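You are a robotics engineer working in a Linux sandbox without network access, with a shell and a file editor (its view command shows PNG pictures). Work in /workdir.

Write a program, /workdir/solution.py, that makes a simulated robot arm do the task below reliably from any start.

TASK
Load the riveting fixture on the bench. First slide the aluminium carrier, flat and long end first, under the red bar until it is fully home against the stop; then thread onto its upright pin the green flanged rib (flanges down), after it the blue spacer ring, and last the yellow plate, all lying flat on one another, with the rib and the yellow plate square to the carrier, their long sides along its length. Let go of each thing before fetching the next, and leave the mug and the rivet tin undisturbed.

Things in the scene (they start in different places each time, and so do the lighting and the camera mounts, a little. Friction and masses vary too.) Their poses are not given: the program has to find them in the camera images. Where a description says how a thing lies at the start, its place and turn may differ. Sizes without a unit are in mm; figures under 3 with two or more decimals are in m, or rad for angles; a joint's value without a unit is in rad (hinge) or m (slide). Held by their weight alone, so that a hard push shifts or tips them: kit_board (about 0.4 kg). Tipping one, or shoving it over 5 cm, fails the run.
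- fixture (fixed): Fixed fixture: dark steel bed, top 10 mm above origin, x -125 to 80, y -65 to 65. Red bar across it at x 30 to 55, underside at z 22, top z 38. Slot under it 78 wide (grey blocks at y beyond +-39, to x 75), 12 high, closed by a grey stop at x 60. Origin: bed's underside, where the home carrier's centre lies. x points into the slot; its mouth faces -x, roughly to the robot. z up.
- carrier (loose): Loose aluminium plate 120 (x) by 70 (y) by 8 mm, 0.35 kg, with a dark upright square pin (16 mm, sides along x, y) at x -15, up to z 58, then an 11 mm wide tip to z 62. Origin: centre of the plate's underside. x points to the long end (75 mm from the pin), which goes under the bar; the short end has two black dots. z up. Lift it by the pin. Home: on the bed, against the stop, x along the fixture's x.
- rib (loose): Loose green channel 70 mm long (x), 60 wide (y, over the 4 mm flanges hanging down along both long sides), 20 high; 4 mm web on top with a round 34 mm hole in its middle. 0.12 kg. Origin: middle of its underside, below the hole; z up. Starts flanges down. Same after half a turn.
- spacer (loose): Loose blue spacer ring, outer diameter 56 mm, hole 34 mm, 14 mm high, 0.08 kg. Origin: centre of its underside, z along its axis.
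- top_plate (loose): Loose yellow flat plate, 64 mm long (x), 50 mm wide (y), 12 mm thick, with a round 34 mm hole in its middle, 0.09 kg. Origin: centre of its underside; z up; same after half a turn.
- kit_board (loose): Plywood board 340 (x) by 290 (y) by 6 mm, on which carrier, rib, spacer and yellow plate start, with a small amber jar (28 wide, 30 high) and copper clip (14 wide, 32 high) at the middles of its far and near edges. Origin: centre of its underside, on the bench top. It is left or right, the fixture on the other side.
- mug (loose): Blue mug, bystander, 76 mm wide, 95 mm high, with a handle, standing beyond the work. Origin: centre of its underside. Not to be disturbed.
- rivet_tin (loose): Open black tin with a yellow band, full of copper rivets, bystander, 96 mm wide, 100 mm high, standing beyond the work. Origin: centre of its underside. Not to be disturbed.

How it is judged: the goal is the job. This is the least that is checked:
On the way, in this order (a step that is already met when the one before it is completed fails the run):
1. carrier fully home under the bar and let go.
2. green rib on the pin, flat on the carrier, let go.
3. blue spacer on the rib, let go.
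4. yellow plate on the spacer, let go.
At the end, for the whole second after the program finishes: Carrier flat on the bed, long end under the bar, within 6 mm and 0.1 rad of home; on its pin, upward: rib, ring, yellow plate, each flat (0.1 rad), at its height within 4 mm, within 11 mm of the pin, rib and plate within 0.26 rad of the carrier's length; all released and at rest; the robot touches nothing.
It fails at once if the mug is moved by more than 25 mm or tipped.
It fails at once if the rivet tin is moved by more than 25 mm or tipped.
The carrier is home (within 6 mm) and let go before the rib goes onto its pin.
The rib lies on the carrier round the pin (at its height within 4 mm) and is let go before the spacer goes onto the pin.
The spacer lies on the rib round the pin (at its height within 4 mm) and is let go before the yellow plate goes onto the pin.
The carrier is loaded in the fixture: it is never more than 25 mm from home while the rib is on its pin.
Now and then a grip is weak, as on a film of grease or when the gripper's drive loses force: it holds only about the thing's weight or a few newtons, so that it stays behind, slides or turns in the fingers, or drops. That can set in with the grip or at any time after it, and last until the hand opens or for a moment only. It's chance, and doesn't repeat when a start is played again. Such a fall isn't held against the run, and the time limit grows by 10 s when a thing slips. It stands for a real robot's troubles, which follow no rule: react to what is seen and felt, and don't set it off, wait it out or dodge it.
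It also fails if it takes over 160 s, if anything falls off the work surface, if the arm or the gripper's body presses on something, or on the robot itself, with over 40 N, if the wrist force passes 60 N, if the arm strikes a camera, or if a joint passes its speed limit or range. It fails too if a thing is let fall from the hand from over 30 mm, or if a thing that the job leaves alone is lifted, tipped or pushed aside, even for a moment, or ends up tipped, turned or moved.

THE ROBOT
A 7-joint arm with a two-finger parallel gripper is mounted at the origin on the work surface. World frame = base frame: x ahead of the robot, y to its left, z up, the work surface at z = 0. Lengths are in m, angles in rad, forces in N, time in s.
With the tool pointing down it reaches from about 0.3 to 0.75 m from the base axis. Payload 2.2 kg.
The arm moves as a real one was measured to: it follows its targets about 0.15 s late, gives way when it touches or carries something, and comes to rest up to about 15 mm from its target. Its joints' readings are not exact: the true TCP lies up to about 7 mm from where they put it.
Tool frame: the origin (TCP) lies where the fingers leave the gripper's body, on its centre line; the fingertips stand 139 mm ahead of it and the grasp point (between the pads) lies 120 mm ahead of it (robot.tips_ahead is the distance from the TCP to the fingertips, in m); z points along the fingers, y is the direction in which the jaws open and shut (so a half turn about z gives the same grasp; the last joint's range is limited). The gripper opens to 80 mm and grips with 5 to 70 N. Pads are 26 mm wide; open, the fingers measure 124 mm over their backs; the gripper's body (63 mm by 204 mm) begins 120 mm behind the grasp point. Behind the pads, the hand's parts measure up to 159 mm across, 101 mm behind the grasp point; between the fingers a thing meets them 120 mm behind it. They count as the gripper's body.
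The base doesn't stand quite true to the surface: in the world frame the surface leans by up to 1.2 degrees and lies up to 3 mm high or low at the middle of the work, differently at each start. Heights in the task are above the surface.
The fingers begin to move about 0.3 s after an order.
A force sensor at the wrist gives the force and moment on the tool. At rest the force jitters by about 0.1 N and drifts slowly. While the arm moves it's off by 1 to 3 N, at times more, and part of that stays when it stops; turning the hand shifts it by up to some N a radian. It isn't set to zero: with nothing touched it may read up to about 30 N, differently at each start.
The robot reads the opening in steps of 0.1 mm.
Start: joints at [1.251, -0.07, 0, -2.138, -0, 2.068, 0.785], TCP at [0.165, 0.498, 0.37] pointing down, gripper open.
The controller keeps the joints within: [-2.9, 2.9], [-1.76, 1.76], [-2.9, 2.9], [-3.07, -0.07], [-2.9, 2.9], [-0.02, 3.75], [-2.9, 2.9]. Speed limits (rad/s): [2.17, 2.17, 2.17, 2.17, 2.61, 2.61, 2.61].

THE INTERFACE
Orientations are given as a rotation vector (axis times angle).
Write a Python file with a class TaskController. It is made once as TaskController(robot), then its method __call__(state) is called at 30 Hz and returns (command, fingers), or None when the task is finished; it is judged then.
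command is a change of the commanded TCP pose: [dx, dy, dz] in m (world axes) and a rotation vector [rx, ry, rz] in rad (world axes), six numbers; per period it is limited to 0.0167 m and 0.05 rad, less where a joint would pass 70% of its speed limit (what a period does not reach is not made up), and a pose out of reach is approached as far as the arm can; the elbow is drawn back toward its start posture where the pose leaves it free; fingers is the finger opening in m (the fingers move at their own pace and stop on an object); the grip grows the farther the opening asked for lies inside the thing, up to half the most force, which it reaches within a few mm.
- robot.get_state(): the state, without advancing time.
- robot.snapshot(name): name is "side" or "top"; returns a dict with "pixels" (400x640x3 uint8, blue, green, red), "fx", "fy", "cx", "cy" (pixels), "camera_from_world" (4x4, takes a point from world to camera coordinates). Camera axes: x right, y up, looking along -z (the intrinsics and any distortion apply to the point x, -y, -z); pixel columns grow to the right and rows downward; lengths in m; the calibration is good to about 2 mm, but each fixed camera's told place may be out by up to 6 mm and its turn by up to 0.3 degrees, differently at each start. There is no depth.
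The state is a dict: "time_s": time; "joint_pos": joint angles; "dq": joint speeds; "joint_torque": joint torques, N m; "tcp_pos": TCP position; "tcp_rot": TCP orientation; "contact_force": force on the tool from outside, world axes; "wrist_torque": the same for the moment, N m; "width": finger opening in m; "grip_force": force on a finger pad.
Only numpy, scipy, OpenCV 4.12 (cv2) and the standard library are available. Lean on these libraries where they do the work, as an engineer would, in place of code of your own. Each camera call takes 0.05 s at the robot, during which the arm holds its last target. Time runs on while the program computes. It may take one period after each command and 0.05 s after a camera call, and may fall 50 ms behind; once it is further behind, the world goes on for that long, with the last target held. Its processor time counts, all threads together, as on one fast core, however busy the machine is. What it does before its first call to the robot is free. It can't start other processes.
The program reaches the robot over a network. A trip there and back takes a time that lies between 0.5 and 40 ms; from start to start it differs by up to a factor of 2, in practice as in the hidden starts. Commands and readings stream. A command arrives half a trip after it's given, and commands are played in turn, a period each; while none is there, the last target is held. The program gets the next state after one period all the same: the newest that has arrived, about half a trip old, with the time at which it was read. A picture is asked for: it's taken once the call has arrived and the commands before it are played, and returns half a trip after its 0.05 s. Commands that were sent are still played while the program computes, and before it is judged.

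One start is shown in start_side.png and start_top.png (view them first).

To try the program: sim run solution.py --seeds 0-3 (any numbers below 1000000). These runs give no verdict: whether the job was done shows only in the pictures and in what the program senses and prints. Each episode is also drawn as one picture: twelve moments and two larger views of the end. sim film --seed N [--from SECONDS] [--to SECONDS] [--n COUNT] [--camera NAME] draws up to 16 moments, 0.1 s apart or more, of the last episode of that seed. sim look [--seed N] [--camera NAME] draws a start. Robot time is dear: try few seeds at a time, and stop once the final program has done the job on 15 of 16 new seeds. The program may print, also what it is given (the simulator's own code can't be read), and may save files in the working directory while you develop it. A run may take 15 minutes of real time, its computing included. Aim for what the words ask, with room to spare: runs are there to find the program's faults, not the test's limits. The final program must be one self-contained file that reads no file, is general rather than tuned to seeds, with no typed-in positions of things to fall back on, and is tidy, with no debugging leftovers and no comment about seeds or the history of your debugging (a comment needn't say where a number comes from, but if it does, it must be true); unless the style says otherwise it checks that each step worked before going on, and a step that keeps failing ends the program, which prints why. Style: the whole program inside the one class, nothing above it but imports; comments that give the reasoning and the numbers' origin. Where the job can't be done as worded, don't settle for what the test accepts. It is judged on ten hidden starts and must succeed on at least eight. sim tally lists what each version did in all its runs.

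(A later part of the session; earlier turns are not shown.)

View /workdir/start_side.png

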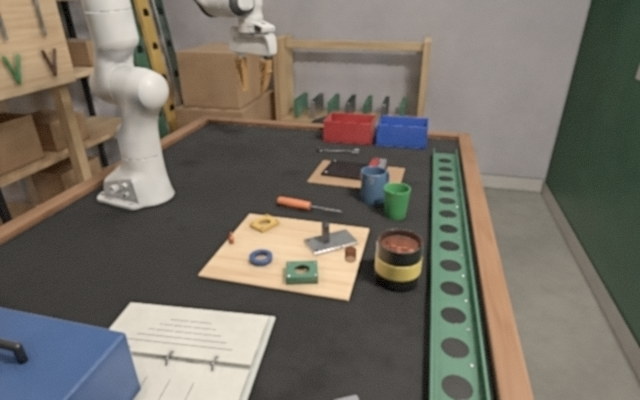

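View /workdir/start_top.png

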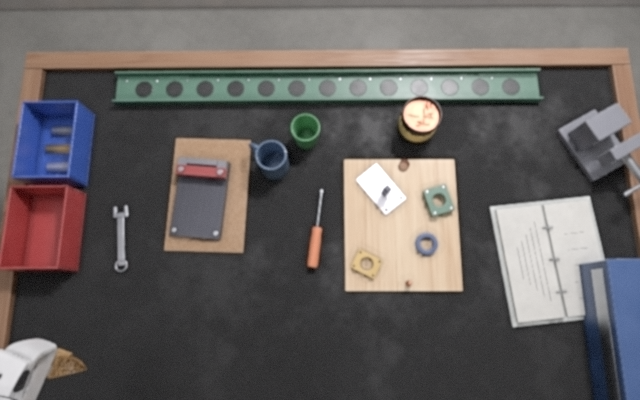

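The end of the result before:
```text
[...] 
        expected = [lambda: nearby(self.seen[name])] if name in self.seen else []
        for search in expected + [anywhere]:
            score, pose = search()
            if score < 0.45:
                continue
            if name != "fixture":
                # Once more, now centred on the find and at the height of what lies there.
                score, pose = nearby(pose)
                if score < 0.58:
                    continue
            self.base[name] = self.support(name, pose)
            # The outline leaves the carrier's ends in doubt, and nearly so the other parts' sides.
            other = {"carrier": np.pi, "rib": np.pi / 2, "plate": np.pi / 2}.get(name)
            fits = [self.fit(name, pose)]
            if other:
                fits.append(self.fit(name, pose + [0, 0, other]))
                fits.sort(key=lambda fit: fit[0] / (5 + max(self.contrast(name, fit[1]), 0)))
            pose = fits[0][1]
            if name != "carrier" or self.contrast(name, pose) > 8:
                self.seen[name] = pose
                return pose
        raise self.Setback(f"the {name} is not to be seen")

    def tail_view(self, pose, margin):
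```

```bash
cd /workdir && cat solution.py
```

```bash
cd /workdir && sim tally; ls; ls pics | tail -20
```

```text
from collections import deque

import cv2
import numpy as np
from scipy.interpolate import BPoly
from scipy.optimize import least_squares
from scipy.spatial.transform import Rotation
from scipy.special import expit


class TaskController:
    """Loads the riveting fixture: the carrier under the bar, then rib, spacer and plate on its pin.

    The top camera gives places and turns, touch gives heights. Camera and arm may disagree by
    some 15 mm while a hole clears the pin by under 6 mm, so the pin serves as a calibration mark:
    closed jaws put it at a known place of the arm, and the camera then sees where that is.

    A pose is (x, y, yaw) as the camera sees it; hand positions are those of the point between the
    fingertips as the arm reads it. The job is a generator that yields once per control period.
    """

    class Setback(Exception):
        """A try has failed; the text says how."""

    DT = 1 / 30
    FINGER_DELAY = 0.3
    TRIES = 5

    # Upright solids, in mm and mirrored in y: centre x, y, half length, half width (None: a disc),
    # hole radius, bottom, top. The first of each thing is its main, coloured body. Sizes are the
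    # task's; bolts, dots and rivets (the discs off the axis) were measured in top pictures.
    SOLIDS = {
        "fixture": [(42.5, 0, 12.5, 65, 0, 22, 38), (-22.5, 0, 102.5, 65, 0, 0, 10),
                    (52.5, 52, 22.5, 13, 0, 10, 22), (67.5, 0, 7.5, 39, 0, 10, 22),
                    (-110, 53, 7, None, 0, 10, 12), (42.5, 51, 7, None, 0, 38, 40)],
        "carrier": [(0, 0, 60, 35, 0, 0, 8), (-50, 25, 3, None, 0, 8, 8.2), (-15, 0, 8, 8, 0, 8, 60)],
        "rib": [(0, 0, 35, 30, 17, 16, 20), (0, 28, 35, 2, 0, 0, 16),
                (28.5, 22, 3.5, None, 0, 20, 21), (-28.5, 22, 3.5, None, 0, 20, 21)],
        "spacer": [(0, 0, 28, None, 17, 0, 14)],
        "plate": [(0, 0, 32, 25, 17, 0, 12),
                  (26, 19, 2, None, 0, 12, 12.2), (-26, 19, 2, None, 0, 12, 12.2)],
    }

    # From the task, in m.
    BOARD_TOP = 0.006
    BED_TOP = 0.010
    CARRIER_TOP = 0.018
    PIN_X = -0.015
    PIN_WIDTH = 0.016
    PIN_LENGTH = 0.054
    THICKNESS = {"rib": 0.020, "spacer": 0.014, "plate": 0.012}

    # Grasps as (turn of the hand against the part, width between the jaws). The rib is only held
    # by its flanges: a finger at its end would meet the bar.
    GRASPS = {"rib": [(0, 0.060)],
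              "spacer": [(k * np.pi / 12, 0.056) for k in range(12)],
              "plate": [(0, 0.050), (np.pi / 2, 0.064)]}

    WORK_AREA = (0.52, 0.0), (0.22, 0.48)   # centre and half size of the bench within reach
    SAFE_Z = 0.125      # fingertips clear the tallest bystander, the 100 mm tin
    PARK_X = 0.295      # drawn back this far, the arm leaves the work in the top camera's view
    STAGING_X = -0.048  # the carrier set down here lies wholly on the bed, 18 mm short of the bar

    # The arm's links (modified Denavit-Hartenberg a, d, quarter turns of twist) are a Franka
    # Panda's, which match this arm's readings. With these stiffnesses and joint frictions (N m)
    # a model of the arm followed its logged motion to about 2 mm.
    LINKS = [(0, 0.333, 0), (0, 0, -1), (0, 0.316, 1), (0.0825, 0, 1), (-0.0825, 0.384, -1),
             (0, 0, 1), (0.088, 0.107, 1)]
    JOINT_STIFFNESS = [40, 30, 50, 25, 35, 25, 10]
    FLANGE_STIFFNESS = [525, 525, 525, 10.5, 10.5, 10.5]
    FRICTION = np.array([0.4, 1.15, 0.75, 0.85, 0.7, 0.95, 0.3])
    JOINT_SPEEDS = np.array([2.17] * 4 + [2.61] * 3)   # the task's limits, rad/s
    ERROR_CAP = np.repeat([0.005, 0.02], 3)

    def __init__(self, robot):
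        self.robot = robot
        self.job = self.load_fixture()
        self.attempt = 0                 # failed tries at the present step
        self.goal = None                 # where the fingertips should be; `yaw` is their turn
        self.fingers = 0.08              # opening asked for
        self.held = None                 # opening at which a thing is gripped
        self.in_hand = 0.0               # its offset along the pads, which the jaws do not centre
        self.trim = np.zeros(6)          # learnt correction of the commanded pose
        self.trimming = np.ones(6)       # the axes on which it is being learnt
        self.lean = np.zeros(7)          # share of its friction that each joint is pushed with
        self.trail = deque(maxlen=6)     # recent goals: the arm was measured to lag five periods
        self.forces = deque(maxlen=6)
        self.seen = {}                   # thing -> pose
        self.start = {}                  # thing -> pose in the first picture
        self.base = {}                   # thing -> nominal height of its underside
        self.anchors = {}                # site -> (place, arm reading minus camera reading there)
        self.stack = []                  # parts that lie on the pin
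        self.tail = None                 # the carrier's pose and a view of its end when it went home
        self.deck_z = None               # top of the carrier in the fixture, as the arm reads it

    def __call__(self, state):
        self.sense(state)
        try:
            next(self.job)
        except StopIteration:
            return None
        except self.Setback as why:
            print(f"Stopped: {why}")
            return None
        return self.servo(), self.fingers

    # ------------------------------------------------------------------ the job

    def load_fixture(self):
        self.take_picture()
        self.start = {name: self.locate(name) for name in self.SOLIDS}
        yield from self.persist("calibrating on the pin", self.calibrate)
        yield from self.persist("loading the carrier", self.load_carrier)
        for name in self.THICKNESS:
            yield from self.persist(f"threading the {name}", self.load_part, name)
        self.follow_carrier()
        if not self.is_home(0.0045):
            raise self.Setback("the loaded carrier is no longer home")
        print("The fixture is loaded.")

    def persist(self, title, step, *args):
        """Repeat a step until it works. Each try starts with an empty hand and a fresh picture."""
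        for attempt in range(self.TRIES):
            self.attempt = attempt
            try:
                return (yield from step(*args))
            except self.Setback as why:
                print(f"{self.time:.1f} s, {title}: {why}")
            place, self.held = self.tip[:2], None
            yield from self.wait(0.3)
            if self.grip_force > 0.5 and self.width > self.fingers + 0.002:
                yield from self.touch_down(-0.010)   # what is still held must not be let fall
            yield from self.release(self.width + 0.020)
            yield from self.look(place, self.home_pin())
        raise self.Setback(f"{title} failed {self.TRIES} times")

    def calibrate(self):
        """Centre the pin between the jaws one way, then the other, and see where it stands."""
        carrier = self.locate("carrier")
        pin = self.pin_of(carrier)
        second, _ = self.carrier_yaws(carrier)
        first = self.hand_yaw(pin, second + np.pi / 2, near=second)
        # A 56 mm opening misses the pin despite 20 mm of error, yet a finger lands on the plate.
        yield from self.reach(pin, first, 0.056, self.base["carrier"] + 0.008, 0.010)
        for yaw in (first, second):
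            yield from self.move(self.goal, yaw)
            yield from self.settle()
            yield from self.grip(self.PIN_WIDTH, pin)
            pin = yield from self.release(0.056)
        yield from self.look(pin, yaw=second)
        seen = self.pin_of(self.locate("carrier"))
        self.anchors["board"] = seen, pin - seen

    def load_carrier(self):
        self.locate("carrier")
        if not self.is_staged():
            yield from self.stage_carrier()
        yield from self.slide_home()
        self.tail = self.seen["carrier"], self.tail_view(self.seen["carrier"], 0)

    def stage_carrier(self):
        """Set the carrier on the bed before the slot, and calibrate again there."""
        carrier, fixture = self.seen["carrier"], self.seen["fixture"]
        pin = self.to_arm(self.pin_of(carrier))
        yaw, end_yaw = self.carrier_yaws(carrier)
        floor = yield from self.reach(pin, yaw, 0.044, self.base["carrier"] + 0.008, 0.008)
        yield from self.grip(self.PIN_WIDTH, pin)
        hang = self.tip[2] - floor + 0.008
        spot = self.point(fixture, self.STAGING_X + self.PIN_X)
        # 60 mm clears the bar and what stands on the board (38 mm), with room for height errors.
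        yield from self.carry(self.to_arm(spot), end_yaw, 0.060 + hang)
        if (yield from self.touch_down(self.BED_TOP + hang - 0.020, hurry=0.045)) is None:
            raise self.Setback("the bed was not felt")
        left_at = yield from self.release(0.044)
        self.seen["carrier"] = np.r_[self.point(fixture, self.STAGING_X), fixture[2]]
        yield from self.look(spot)
        seen = self.pin_of(self.locate("carrier"))
        # The calibration was seen to differ by up to 9 mm between the sites; far more means that
        # the carrier has slipped in the fingers, and tells nothing.
        if np.linalg.norm(left_at - self.to_arm(seen)) < 0.016:
            self.anchors["fixture"] = seen, left_at - seen
        if not self.is_staged():
            raise self.Setback("the carrier does not lie before the slot")

    def slide_home(self):
        """Take the pin afresh, with the carrier lying flat, and push it along the bed to the stop."""
        carrier, fixture = self.seen["carrier"], self.seen["fixture"]
        pin = self.to_arm(self.pin_of(carrier))
        yaw = self.hand_yaw(pin, carrier[2])
        pile = self.pile_height()
        floor = yield from self.reach(pin, yaw, 0.040, self.CARRIER_TOP + pile, 0.006)
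        self.deck_z = floor - pile
        yield from self.grip(self.PIN_WIDTH, pin)
        yaw += self.wrap(fixture[2] - carrier[2])
        inward = self.heading(fixture[2])
        home = self.to_arm(self.home_pin())
        end = home - self.in_hand * self.heading(yaw)
        # A nose that has caught at the slot's mouth, 30 mm from home, is first drawn clear of it.
        short = inward @ (end - self.tip[:2])
        in_line = end - inward * (max(short, 0.038) if short > 0.025 else short)
        # Aiming 3 mm low keeps the carrier on the bed, so that its nose passes under the bar.
        self.trimming[:] = 1, 1, 0, 1, 1, 1
        yield from self.move([*in_line, self.goal[2] - 0.003], yaw, speed=0.03)
        yield from self.settle()
        yield from self.push(inward, end)
        left_at = yield from self.release(0.036)
        self.seen["carrier"] = fixture + [*(left_at - home), 0]
        yield from self.look(self.home_pin(), *self.waiting())
        seen = self.pin_of(self.follow_carrier() if self.tail else self.locate("carrier"))
        # The jaws have fixed the pin across the slot, whether or not it slid along the pads.
        across = self.heading(fixture[2] + np.pi / 2)
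        error = np.clip(across @ (left_at - self.to_arm(seen)), -0.006, 0.006)
        self.anchors["fixture"] = seen, self.to_arm(seen) + error * across - seen
        if not self.is_home(0.003):
            raise self.Setback("the carrier is not home")

    def load_part(self, name):
        self.locate(name)
        self.follow_carrier()
        if not self.is_home(0.0045):
            yield from self.slide_home()
            self.locate(name)
        seat = self.deck_z + self.pile_height()
        floor = None
        if self.is_round_pin(name):
            # After a slip it may be there already: feel its top, with the fingers astride the pin.
            part, thickness = self.seen[name], self.THICKNESS[name]
            top = yield from self.reach(self.to_arm(part[:2]), self.hand_yaw(part, part[2]), 0.040,
                                        self.base[name] + thickness, 0.004)
            yield from self.look(self.home_pin(), *self.waiting())
            self.locate(name)
            floor = top - thickness if self.is_round_pin(name) else None
        if floor is None or abs(floor - seat) > 0.003 or not self.is_square(name):
            floor = yield from self.thread(name, seat, floor)
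            yield from self.look(self.home_pin(), *self.waiting())
            self.locate(name)
            if not (self.is_round_pin(name) and self.is_square(name)):
                raise self.Setback("it does not lie square on the pin")
            if floor is None or abs(floor - seat) > 0.003:
                raise self.Setback("it has shifted in the fingers, so its height must be checked")
        if name == "rib" and self.attempt > 0 and self.contrast(name, self.seen[name]) < 6:
            raise self.Setback("its rivets do not show, so a fall has left it upside down")
        self.stack.append(name)

    def thread(self, name, seat, floor):
        """Fetch a part and lower it over the pin; return the height at which it was felt to land.

        `floor` is the height of its underside, if the fingertips would find nothing there to touch.
        """
        part, carrier = self.seen[name], self.seen["carrier"]
        turn, width = self.choose_grasp(name)
        centre, opening = self.to_arm(part[:2]), width + 0.016
        # The fingertips stay 4 mm above the part's underside, so as not to drag on what lies below.
        floor = yield from self.reach(centre, self.hand_yaw(centre, part[2] + turn), opening,
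                                      self.base[name], 0.004, floor)
        yield from self.grip(width, centre)
        hang = self.tip[2] - floor
        pin = self.to_arm(self.pin_of(carrier))
        yaw = self.hand_yaw(pin, carrier[2] + (0 if name == "spacer" else turn))
        # 14 mm above the pin leaves room for the part to have slid down in the fingers.
        above = max(self.deck_z + self.PIN_LENGTH, floor) + 0.014 + hang
        yield from self.carry(pin, yaw, above)
        aim = self.goal[:2]
        # The jaws centre the part across, so a miss is looked for mainly along the pads (mm).
        for shift in ((0, 0), (7, 0), (-7, 0), (0, 6), (0, -6)):
            yield from self.move([*(aim + self.rotation(yaw) @ shift / 1000), self.goal[2]])
            yield from self.settle()
            landed = yield from self.touch_down(seat + hang - 0.006)
            # The pin's shoulder stops the plate 16 mm above its seat, the others 30 mm or more.
            # Lower than that the hole is round the pin, and a crooked part settles when let go.
            if landed is None or landed - hang < seat + (0.013 if name == "plate" else 0.022):
                yield from self.release(opening)
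                self.seen[name] = np.r_[self.pin_of(carrier), carrier[2]]
                return None if landed is None else landed - hang
            yield from self.move([*self.goal[:2], max(above - 0.006, landed + 0.006)], speed=0.1)
        # It must sit badly in the fingers. Back on the board it is set down, to be taken afresh.
< truncated lines 277-578 >
... the hand is slow. The gains were tuned on the model of the arm.
        """
        last_goal, last_yaw = self.trail[-1] if self.trail else (self.goal, self.yaw)
        self.trail.append((self.goal, self.yaw))
        goal, yaw = self.trail[0]
        error = np.zeros(6)
        if np.linalg.norm(self.goal - goal) < 0.015 and abs(self.yaw - yaw) < 0.04:
            error = self.trimming * np.clip(self.pose_error(goal, yaw), -self.ERROR_CAP, self.ERROR_CAP)
        self.trim = np.clip(self.trim + 1.5 * self.DT * error, -5 * self.ERROR_CAP, 5 * self.ERROR_CAP)

        tip, flange = self.jacobians()
        to_joints = np.linalg.pinv(tip)
        wanted = np.r_[self.goal - last_goal, 0, 0, self.yaw - last_yaw] + 3 * self.DT * error
        self.lean = np.clip(self.lean + to_joints @ wanted / 0.0025, -1, 1)
        stiffness = np.diag(self.JOINT_STIFFNESS) + flange.T @ np.diag(self.FLANGE_STIFFNESS) @ flange
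        lead = self.trim + tip @ np.linalg.solve(stiffness, 0.8 * self.lean * self.FRICTION)

        turned = Rotation.from_rotvec(lead[3:]) * self.pointing_down(self.yaw)
        tcp = self.goal + lead[:3] - turned.apply([0, 0, self.robot.tips_ahead])
        shift, turn = tcp - self.sent[0], (turned * self.sent[1].inv()).as_rotvec()
        # The interface drops whatever exceeds its limits (0.0167 m, 0.05 rad, 70% of a joint's
        # speed). Keeping below them means that `sent` stays the pose really commanded.
        joint_share = np.abs(to_joints @ np.r_[shift, turn]) / (self.JOINT_SPEEDS * self.DT)
        excess = max(1, np.linalg.norm(shift) / 0.016, np.linalg.norm(turn) / 0.048, joint_share.max() / 0.6)
        shift, turn = shift / excess, turn / excess
        self.sent = self.sent[0] + shift, Rotation.from_rotvec(turn) * self.sent[1]
        return np.r_[shift, turn]

    # ------------------------------------------------------------------ vision

    def take_picture(self):
        self.shot = self.robot.snapshot("top")
        self.image = self.shot["pixels"].astype(np.float32)
        self.eye = np.linalg.inv(self.shot["camera_from_world"])[:3, 3]

    @staticmethod
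    def grid(rows, columns):
        """Integer (x, y) offsets from -rows to rows and -columns to columns."""
        return np.moveaxis(np.mgrid[-rows:rows + 1, -columns:columns + 1], 0, -1)

    def sample(self, places, height):
        """The picture's colours at a grid of places on a level plane."""
        shot = self.shot
        points = np.dstack([places, np.full(places.shape[:2], height), np.ones(places.shape[:2])])
        x, y, z = np.moveaxis(points @ shot["camera_from_world"][:3].T, -1, 0)
        pixels = np.dstack([shot["cx"] - shot["fx"] * x / z, shot["cy"] + shot["fy"] * y / z])
        return cv2.remap(self.image, pixels.astype(np.float32), None, cv2.INTER_LINEAR)

    @staticmethod
    def outside(solid, x, y):
        """Signed distance (mm) from a solid's outline, negative within it."""
        x, y = x - solid[0], np.abs(y) - solid[1]
        radius = np.hypot(x, y)
        edge = radius - solid[2] if solid[3] is None else np.maximum(abs(x) - solid[2], abs(y) - solid[3])
        return np.maximum(edge, solid[4] - radius) if solid[4] else edge

    def layers(self, name, pose, places, height):
        """How the camera sees a thing from places on a level plane: for the wall and the top of
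        each solid, the solid's height and every place's signed distance (mm) from the outline."""
        turn, base = self.rotation(pose[2]), self.base[name]
        lean = (self.eye[:2] - places) / (self.eye[2] - height) @ turn
        foot = 1000 * ((places - pose[:2]) @ turn + (base - height) * lean)
        for solid in self.SOLIDS[name]:
            bottom, top = solid[5:]
            # Slices at most 8 mm apart stand in for the wall; flat marks have none.
            slices = [self.outside(solid, foot[..., 0] + z * lean[..., 0], foot[..., 1] + z * lean[..., 1])
                      for z in np.linspace(top, bottom, int((top - bottom + 13) / 8))]
            if len(slices) > 1:
                yield base + top / 1000, np.min(slices, axis=0)
            yield base + top / 1000, slices[0]

    def scenery(self, name, places, height):
        """The layers of the other known things that show at any of the places."""
        return [layer for other, pose in self.seen.items() if other != name
                for layer in self.layers(other, pose, places, height) if layer[1].min() < 0]

    def support(self, name, pose):
        """Nominal height of what a thing lies on; it matters for parallax and for the approach."""
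        if name == "fixture":
            return 0.0
        x, y, _ = self.relative(pose, self.seen["fixture"])
        if not (-0.125 < x < 0.080 and abs(y) < 0.065):
            return self.BOARD_TOP
        if name == "carrier" or abs(x) > 0.06 or abs(y) > 0.035:
            return self.BED_TOP
        return self.CARRIER_TOP + (self.pile_height() if np.hypot(x - self.PIN_X, y) < 0.03 else 0)

    def locate(self, name):
        """Find a thing in the picture: near where it is expected, or else anywhere in reach.

        True matches were seen to score 0.6 or more. Other grey things can score as much, so the
        carrier must also show its dots or pin, which stood out by over 30 grey levels.
        """
        def nearby(pose):
            return self.match(name, pose[:2], (0.03, 0.03), self.support(name, pose))

        def anywhere():
            return self.match(name, *self.WORK_AREA, self.BOARD_TOP)

        expected = [lambda: nearby(self.seen[name])] if name in self.seen else []
        for search in expected + [anywhere]:
            score, pose = search()
            if score < 0.45:
                continue
            if name != "fixture":
                # Once more, now centred on the find and at the height of what lies there.
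                score, pose = nearby(pose)
                if score < 0.58:
                    continue
            self.base[name] = self.support(name, pose)
            # The outline leaves the carrier's ends in doubt, and nearly so the other parts' sides.
            other = {"carrier": np.pi, "rib": np.pi / 2, "plate": np.pi / 2}.get(name)
            fits = [self.fit(name, pose)]
            if other:
                fits.append(self.fit(name, pose + [0, 0, other]))
                fits.sort(key=lambda fit: fit[0] / (5 + max(self.contrast(name, fit[1]), 0)))
            pose = fits[0][1]
            if name != "carrier" or self.contrast(name, pose) > 8:
                self.seen[name] = pose
                return pose
        raise self.Setback(f"the {name} is not to be seen")

    def tail_view(self, pose, margin):
        """A 1 mm grid of brightness round the carrier's short end, which no part covers."""
        places = (self.grid(7 + margin, 45 + margin) + [-63, 0]) / 1000
        return self.sample(pose[:2] + places @ self.rotation(pose[2]).T, self.CARRIER_TOP).mean(axis=2)

    def follow_carrier(self):
        """Update the loaded carrier's pose. The parts hide too much of it for a fit, so its short
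        end is compared with the picture from when it went home."""
        pose, tail = self.tail
        _, score, _, (j, i) = cv2.minMaxLoc(cv2.matchTemplate(self.tail_view(pose, 20), tail,
                                                              cv2.TM_CCOEFF_NORMED))
        along, across = (i - 20) / 1000, (j - 20) / 1000
        # The slot holds the nose, so a sideways shift of the tail is a turn about the nose.
        if score > 0.7 and np.hypot(along, across) > 0.0015:
            pose = pose + [*(self.rotation(pose[2]) @ [along, across / 2]), -across / 0.120]
        self.seen["carrier"] = pose
        return pose

    def match(self, name, centre, extent, base):
        """Best normalised correlation of a thing's outline with a map of its colour, and the pose."""
        solid, cell = self.SOLIDS[name][0], 3.0
        height = base + solid[6] / 1000
        reach = int((np.hypot(solid[2], solid[3] or 0) + 12) / cell)
        places = centre + self.grid(*(int(1000 * e / cell) + reach for e in extent)) * cell / 1000
        colours = self.sample(places, height)
        b, g, r = cv2.split(colours)
        light = (b + g + r) / 3 + 20
        # Each map is cut off at a level that flattens the various grounds but, as pictures under
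        # many lightings showed, keeps the thing's own colour when warm light washes it out.
        tint = {"fixture": np.maximum((r - g - 1.5 * abs(g - b)) / light, 0.07) / 4,
                "carrier": np.maximum(light - 3 * np.ptp(colours, axis=2), 0) / 500,
                "rib": np.maximum((g - np.maximum(r, b)) / light, -0.08),
                "spacer": np.maximum((b - np.maximum(r, g)) / light, -0.12),
                "plate": np.maximum((np.minimum(r, g) - b) / light, 0.10)}[name]
        visible = np.ones_like(tint)
        if name == "carrier":   # the one thing that others cover: the bar its nose, the parts its middle
            for top, distance in self.scenery(name, places, height):
                if top > height:
                    visible[distance < 3] = 0
        best = 0, None
        # The bar alone does not tell the fixture's ends apart, but its mouth faces the robot.
        for yaw in np.arange(-8, 8) * np.pi / 16 if solid[3] else [0.0]:
            x, y = np.moveaxis(self.grid(reach, reach) * cell @ self.rotation(yaw), -1, 0)
            distance = self.outside(solid, x + solid[0], y)
            mask = (distance < 12).astype(np.float32)
            shape = mask * expit(-distance / 1.5).astype(np.float32)
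            n, t, tt, s, ss, ts = (cv2.matchTemplate(visible * a, k, cv2.TM_CCORR) for a, k in (
                (1, mask), (tint, mask), (tint ** 2, mask), (1, shape), (1, shape ** 2), (tint, shape)))
            n += 1
            # The added variances keep faint noise, or a mere sliver of outline, from being a match.
            spread = (tt - t * t / n + 0.012 ** 2 * n) * (ss - s * s / n + 0.005 * mask.sum())
            scores = (ts - t * s / n) / np.sqrt(spread)
            if solid[4]:   # a hole shows other ground, whereas a cup or mug is coloured inside too
                scores[tint[reach:-reach, reach:-reach] * s > ts] = 0
            _, score, _, (j, i) = cv2.minMaxLoc(scores)
            if score > best[0]:
                best = score, np.r_[places[i + reach, j + reach] - solid[0] / 1000 * self.heading(yaw), yaw]
        return best

    def fit(self, name, guess):
        """Refine a pose to a fraction of a pixel (2.6 mm); return the misfit and the pose.

        The thing and its known neighbours are drawn as blurred layers. Their colours are solved
        for linearly at each pose, which makes the fit independent of the lighting.
        """
        height = self.base[name] + 0.010
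        places = guess[:2] + 0.0025 * self.grid(62, 62)
        outline = np.min([distance for _, distance in self.layers(name, guess, places, height)], axis=0)
        near = outline < 9
        colours = cv2.cvtColor(self.sample(places, height), cv2.COLOR_BGR2YCrCb)[near] - [0, 0.5, 0.5]
        places, outline = places[near], outline[near]
        # Shadows would pull the outline by some mm. So colour is taken relative to the ground's
        # hue, which a shadow keeps, and brightness counts mainly round the marks.
        brightness = colours[:, :1]
        hue = colours[:, 1:] - brightness * np.median((colours[:, 1:] / (brightness + 1))[outline > 5], axis=0)
        trust = np.full(len(places), 0.15)
        for mark, radius, z in self.marks(name, guess):
            mark = self.eye[:2] + (mark - self.eye[:2]) * (self.eye[2] - height) / (self.eye[2] - z)
            trust[(np.linalg.norm(places - mark, axis=1) < radius + 0.006) & (outline < -1)] = 1
        scenery = self.scenery(name, places, height)
        ground = np.vstack([np.ones(len(places)), 10 * (places - guess[:2]).T])
        unit = np.array([0.001, 0.001, 0.02])

        def misfit(step):
            drawn = scenery + list(self.layers(name, guess + step * unit, places, height))
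            distances = np.array([distance for _, distance in sorted(drawn, key=lambda layer: layer[0])])
            residuals = []
            # Brightness is sharper in the pictures than hue.
            for blur, weight, values in ((1.4, trust, trust[:, None] * brightness), (2.0, 1, hue)):
                cover = expit(-distances / blur)
                cover[:-1] *= np.cumprod(1 - cover[:0:-1], axis=0)[::-1]
                basis = weight * np.vstack([ground, cover])
                paint = np.linalg.solve(basis @ basis.T + 1e-4 * np.eye(len(basis)), basis @ values)
                residuals.append((values - basis.T @ paint).ravel())
            return np.concatenate(residuals)

        result = least_squares(misfit, np.zeros(3), loss="soft_l1", f_scale=4, xtol=1e-2, ftol=1e-3,
                               max_nfev=15)
        return result.cost / len(places), guess + result.x * unit

    def marks(self, name, pose):
        """Place, radius and height of each of a thing's bolts, dots or rivets."""
        return [(pose[:2] + self.rotation(pose[2]) @ [x, side * y] / 1000, radius / 1000,
                 self.base[name] + top / 1000)
                for x, y, radius, width, _, _, top in self.SOLIDS[name] if width is None and y
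                for side in (-1, 1)]

    def contrast(self, name, pose):
        """By how many grey levels the marks stand out: the rib's are pale, the others' dark."""
        def step(place, radius, height):
            ring = place + radius * self.heading(np.arange(8) * np.pi / 4).T
            grey = self.sample(np.vstack([place, ring])[None], height)[0].mean(axis=1)
            return np.median(grey[1:]) - grey[0]

        dark = np.mean([step(place, 0.005, height) for place, _, height in self.marks(name, pose)])
        if name == "carrier":   # glare can burn out its dots, but leaves the pin dark
            dark += 0.3 * np.mean([step(self.pin_of(pose), 0.022, self.base[name] + z) for z in (0.035, 0.05)])
        return -dark if name == "rib" else dark

    def choose_grasp(self, name):
        """The grasp whose fingers come down on the plainest ground, away from other things."""
        pose = self.seen[name]

        def clutter(grasp):
            turn, width = grasp
            # Each finger's footprint (26 mm by up to 22 mm), from the open jaw outward.
            x, y = np.mgrid[-0.018:0.019:0.003, 0.008:0.033:0.003]
            prints = [pose[:2] + np.dstack([x, side * (width / 2 + y)]) @ self.rotation(pose[2] + turn).T
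                      for side in (-1, 1)]
            colours = np.concatenate([self.sample(p, self.base[name]) for p in prints])
            # The wider grasp leaves less room in the jaws, so it has to be clearly better.
            return colours.std(axis=(0, 1)).max() + 1000 * width

        return min(self.GRASPS[name], key=clutter)
```

```text
version 1, grab.py: 2 runs, on seeds 0-1; peak wrist force 0 N, highest fall 0 mm, largest shift of a thing to be left alone 0 mm
version 2, grab.py: 20 runs, on seeds 0-19; peak wrist force 0 N, highest fall 0 mm, largest shift of a thing to be left alone 0 mm
version 3, ident.py: 1 runs, on seeds 4; peak wrist force 20 N, highest fall 0 mm, largest shift of a thing to be left alone 0 mm
version 4, dev.py: 2 runs, on seeds 0-1; peak wrist force 30 N, highest fall 2 mm, largest shift of a thing to be left alone 0 mm
version 5, dev.py: 3 runs, on seeds 0-2; peak wrist force 14 N, highest fall 0 mm, largest shift of a thing to be left alone 0 mm
version 6, dev.py: 4 runs, on seeds 1-4; peak wrist force 14 N, highest fall 0 mm, largest shift of a thing to be left alone 0 mm
version 7, grab.py: 40 runs, on seeds 20-59; peak wrist force 0 N, highest fall 0 mm, largest shift of a thing to be left alone 0 mm
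version 8, dev.py: 4 runs, on seeds 27,34,39,56; peak wrist force 13 N, highest fall 51 mm, largest shift of a thing to be left alone 126 mm
version 9, dev.py: 4 runs, on seeds 20,41,50,56; peak wrist force 15 N, highest fall 39 mm, largest shift of a thing to be left alone 1 mm
version 10, dev.py: 4 runs, on seeds 100-103; peak wrist force 13 N, highest fall 14 mm, largest shift of a thing to be left alone 0 mm
The program as it stands hasn't run.
arm.py
avg.py
data
dev.py
ev.py
feat.py
fr.py
fr2.py
go.sh
grab.log
grab.py
ident.pkl
ident.py
inj.txt
keys.pkl
logs
mkinj.py
mont.py
pics
pid.py
poses.pkl
poses2.pkl
rep.py
run.log
shots.py
soltest.py
solution.py
start_side.png
start_top.png
t1.py
t10.py
t2.py
t3.py
t4.py
t5.py
t6.py
t7.py
t8.py
t9.py
tr.py
tune.py
util.py
vis.py
wrap.txt
film_76_39.png
film_76_56.png
film_80_20.png
film_80_41.png
film_80_50.png
film_80_56.png
film_84_100.png
film_84_101.png
film_84_102.png
film_84_103.png
fing.png
fr.png
look_1.png
look_2.png
m_side.png
m_top.png
part_0_56.png
r.png
ribs.png
shots.png
```

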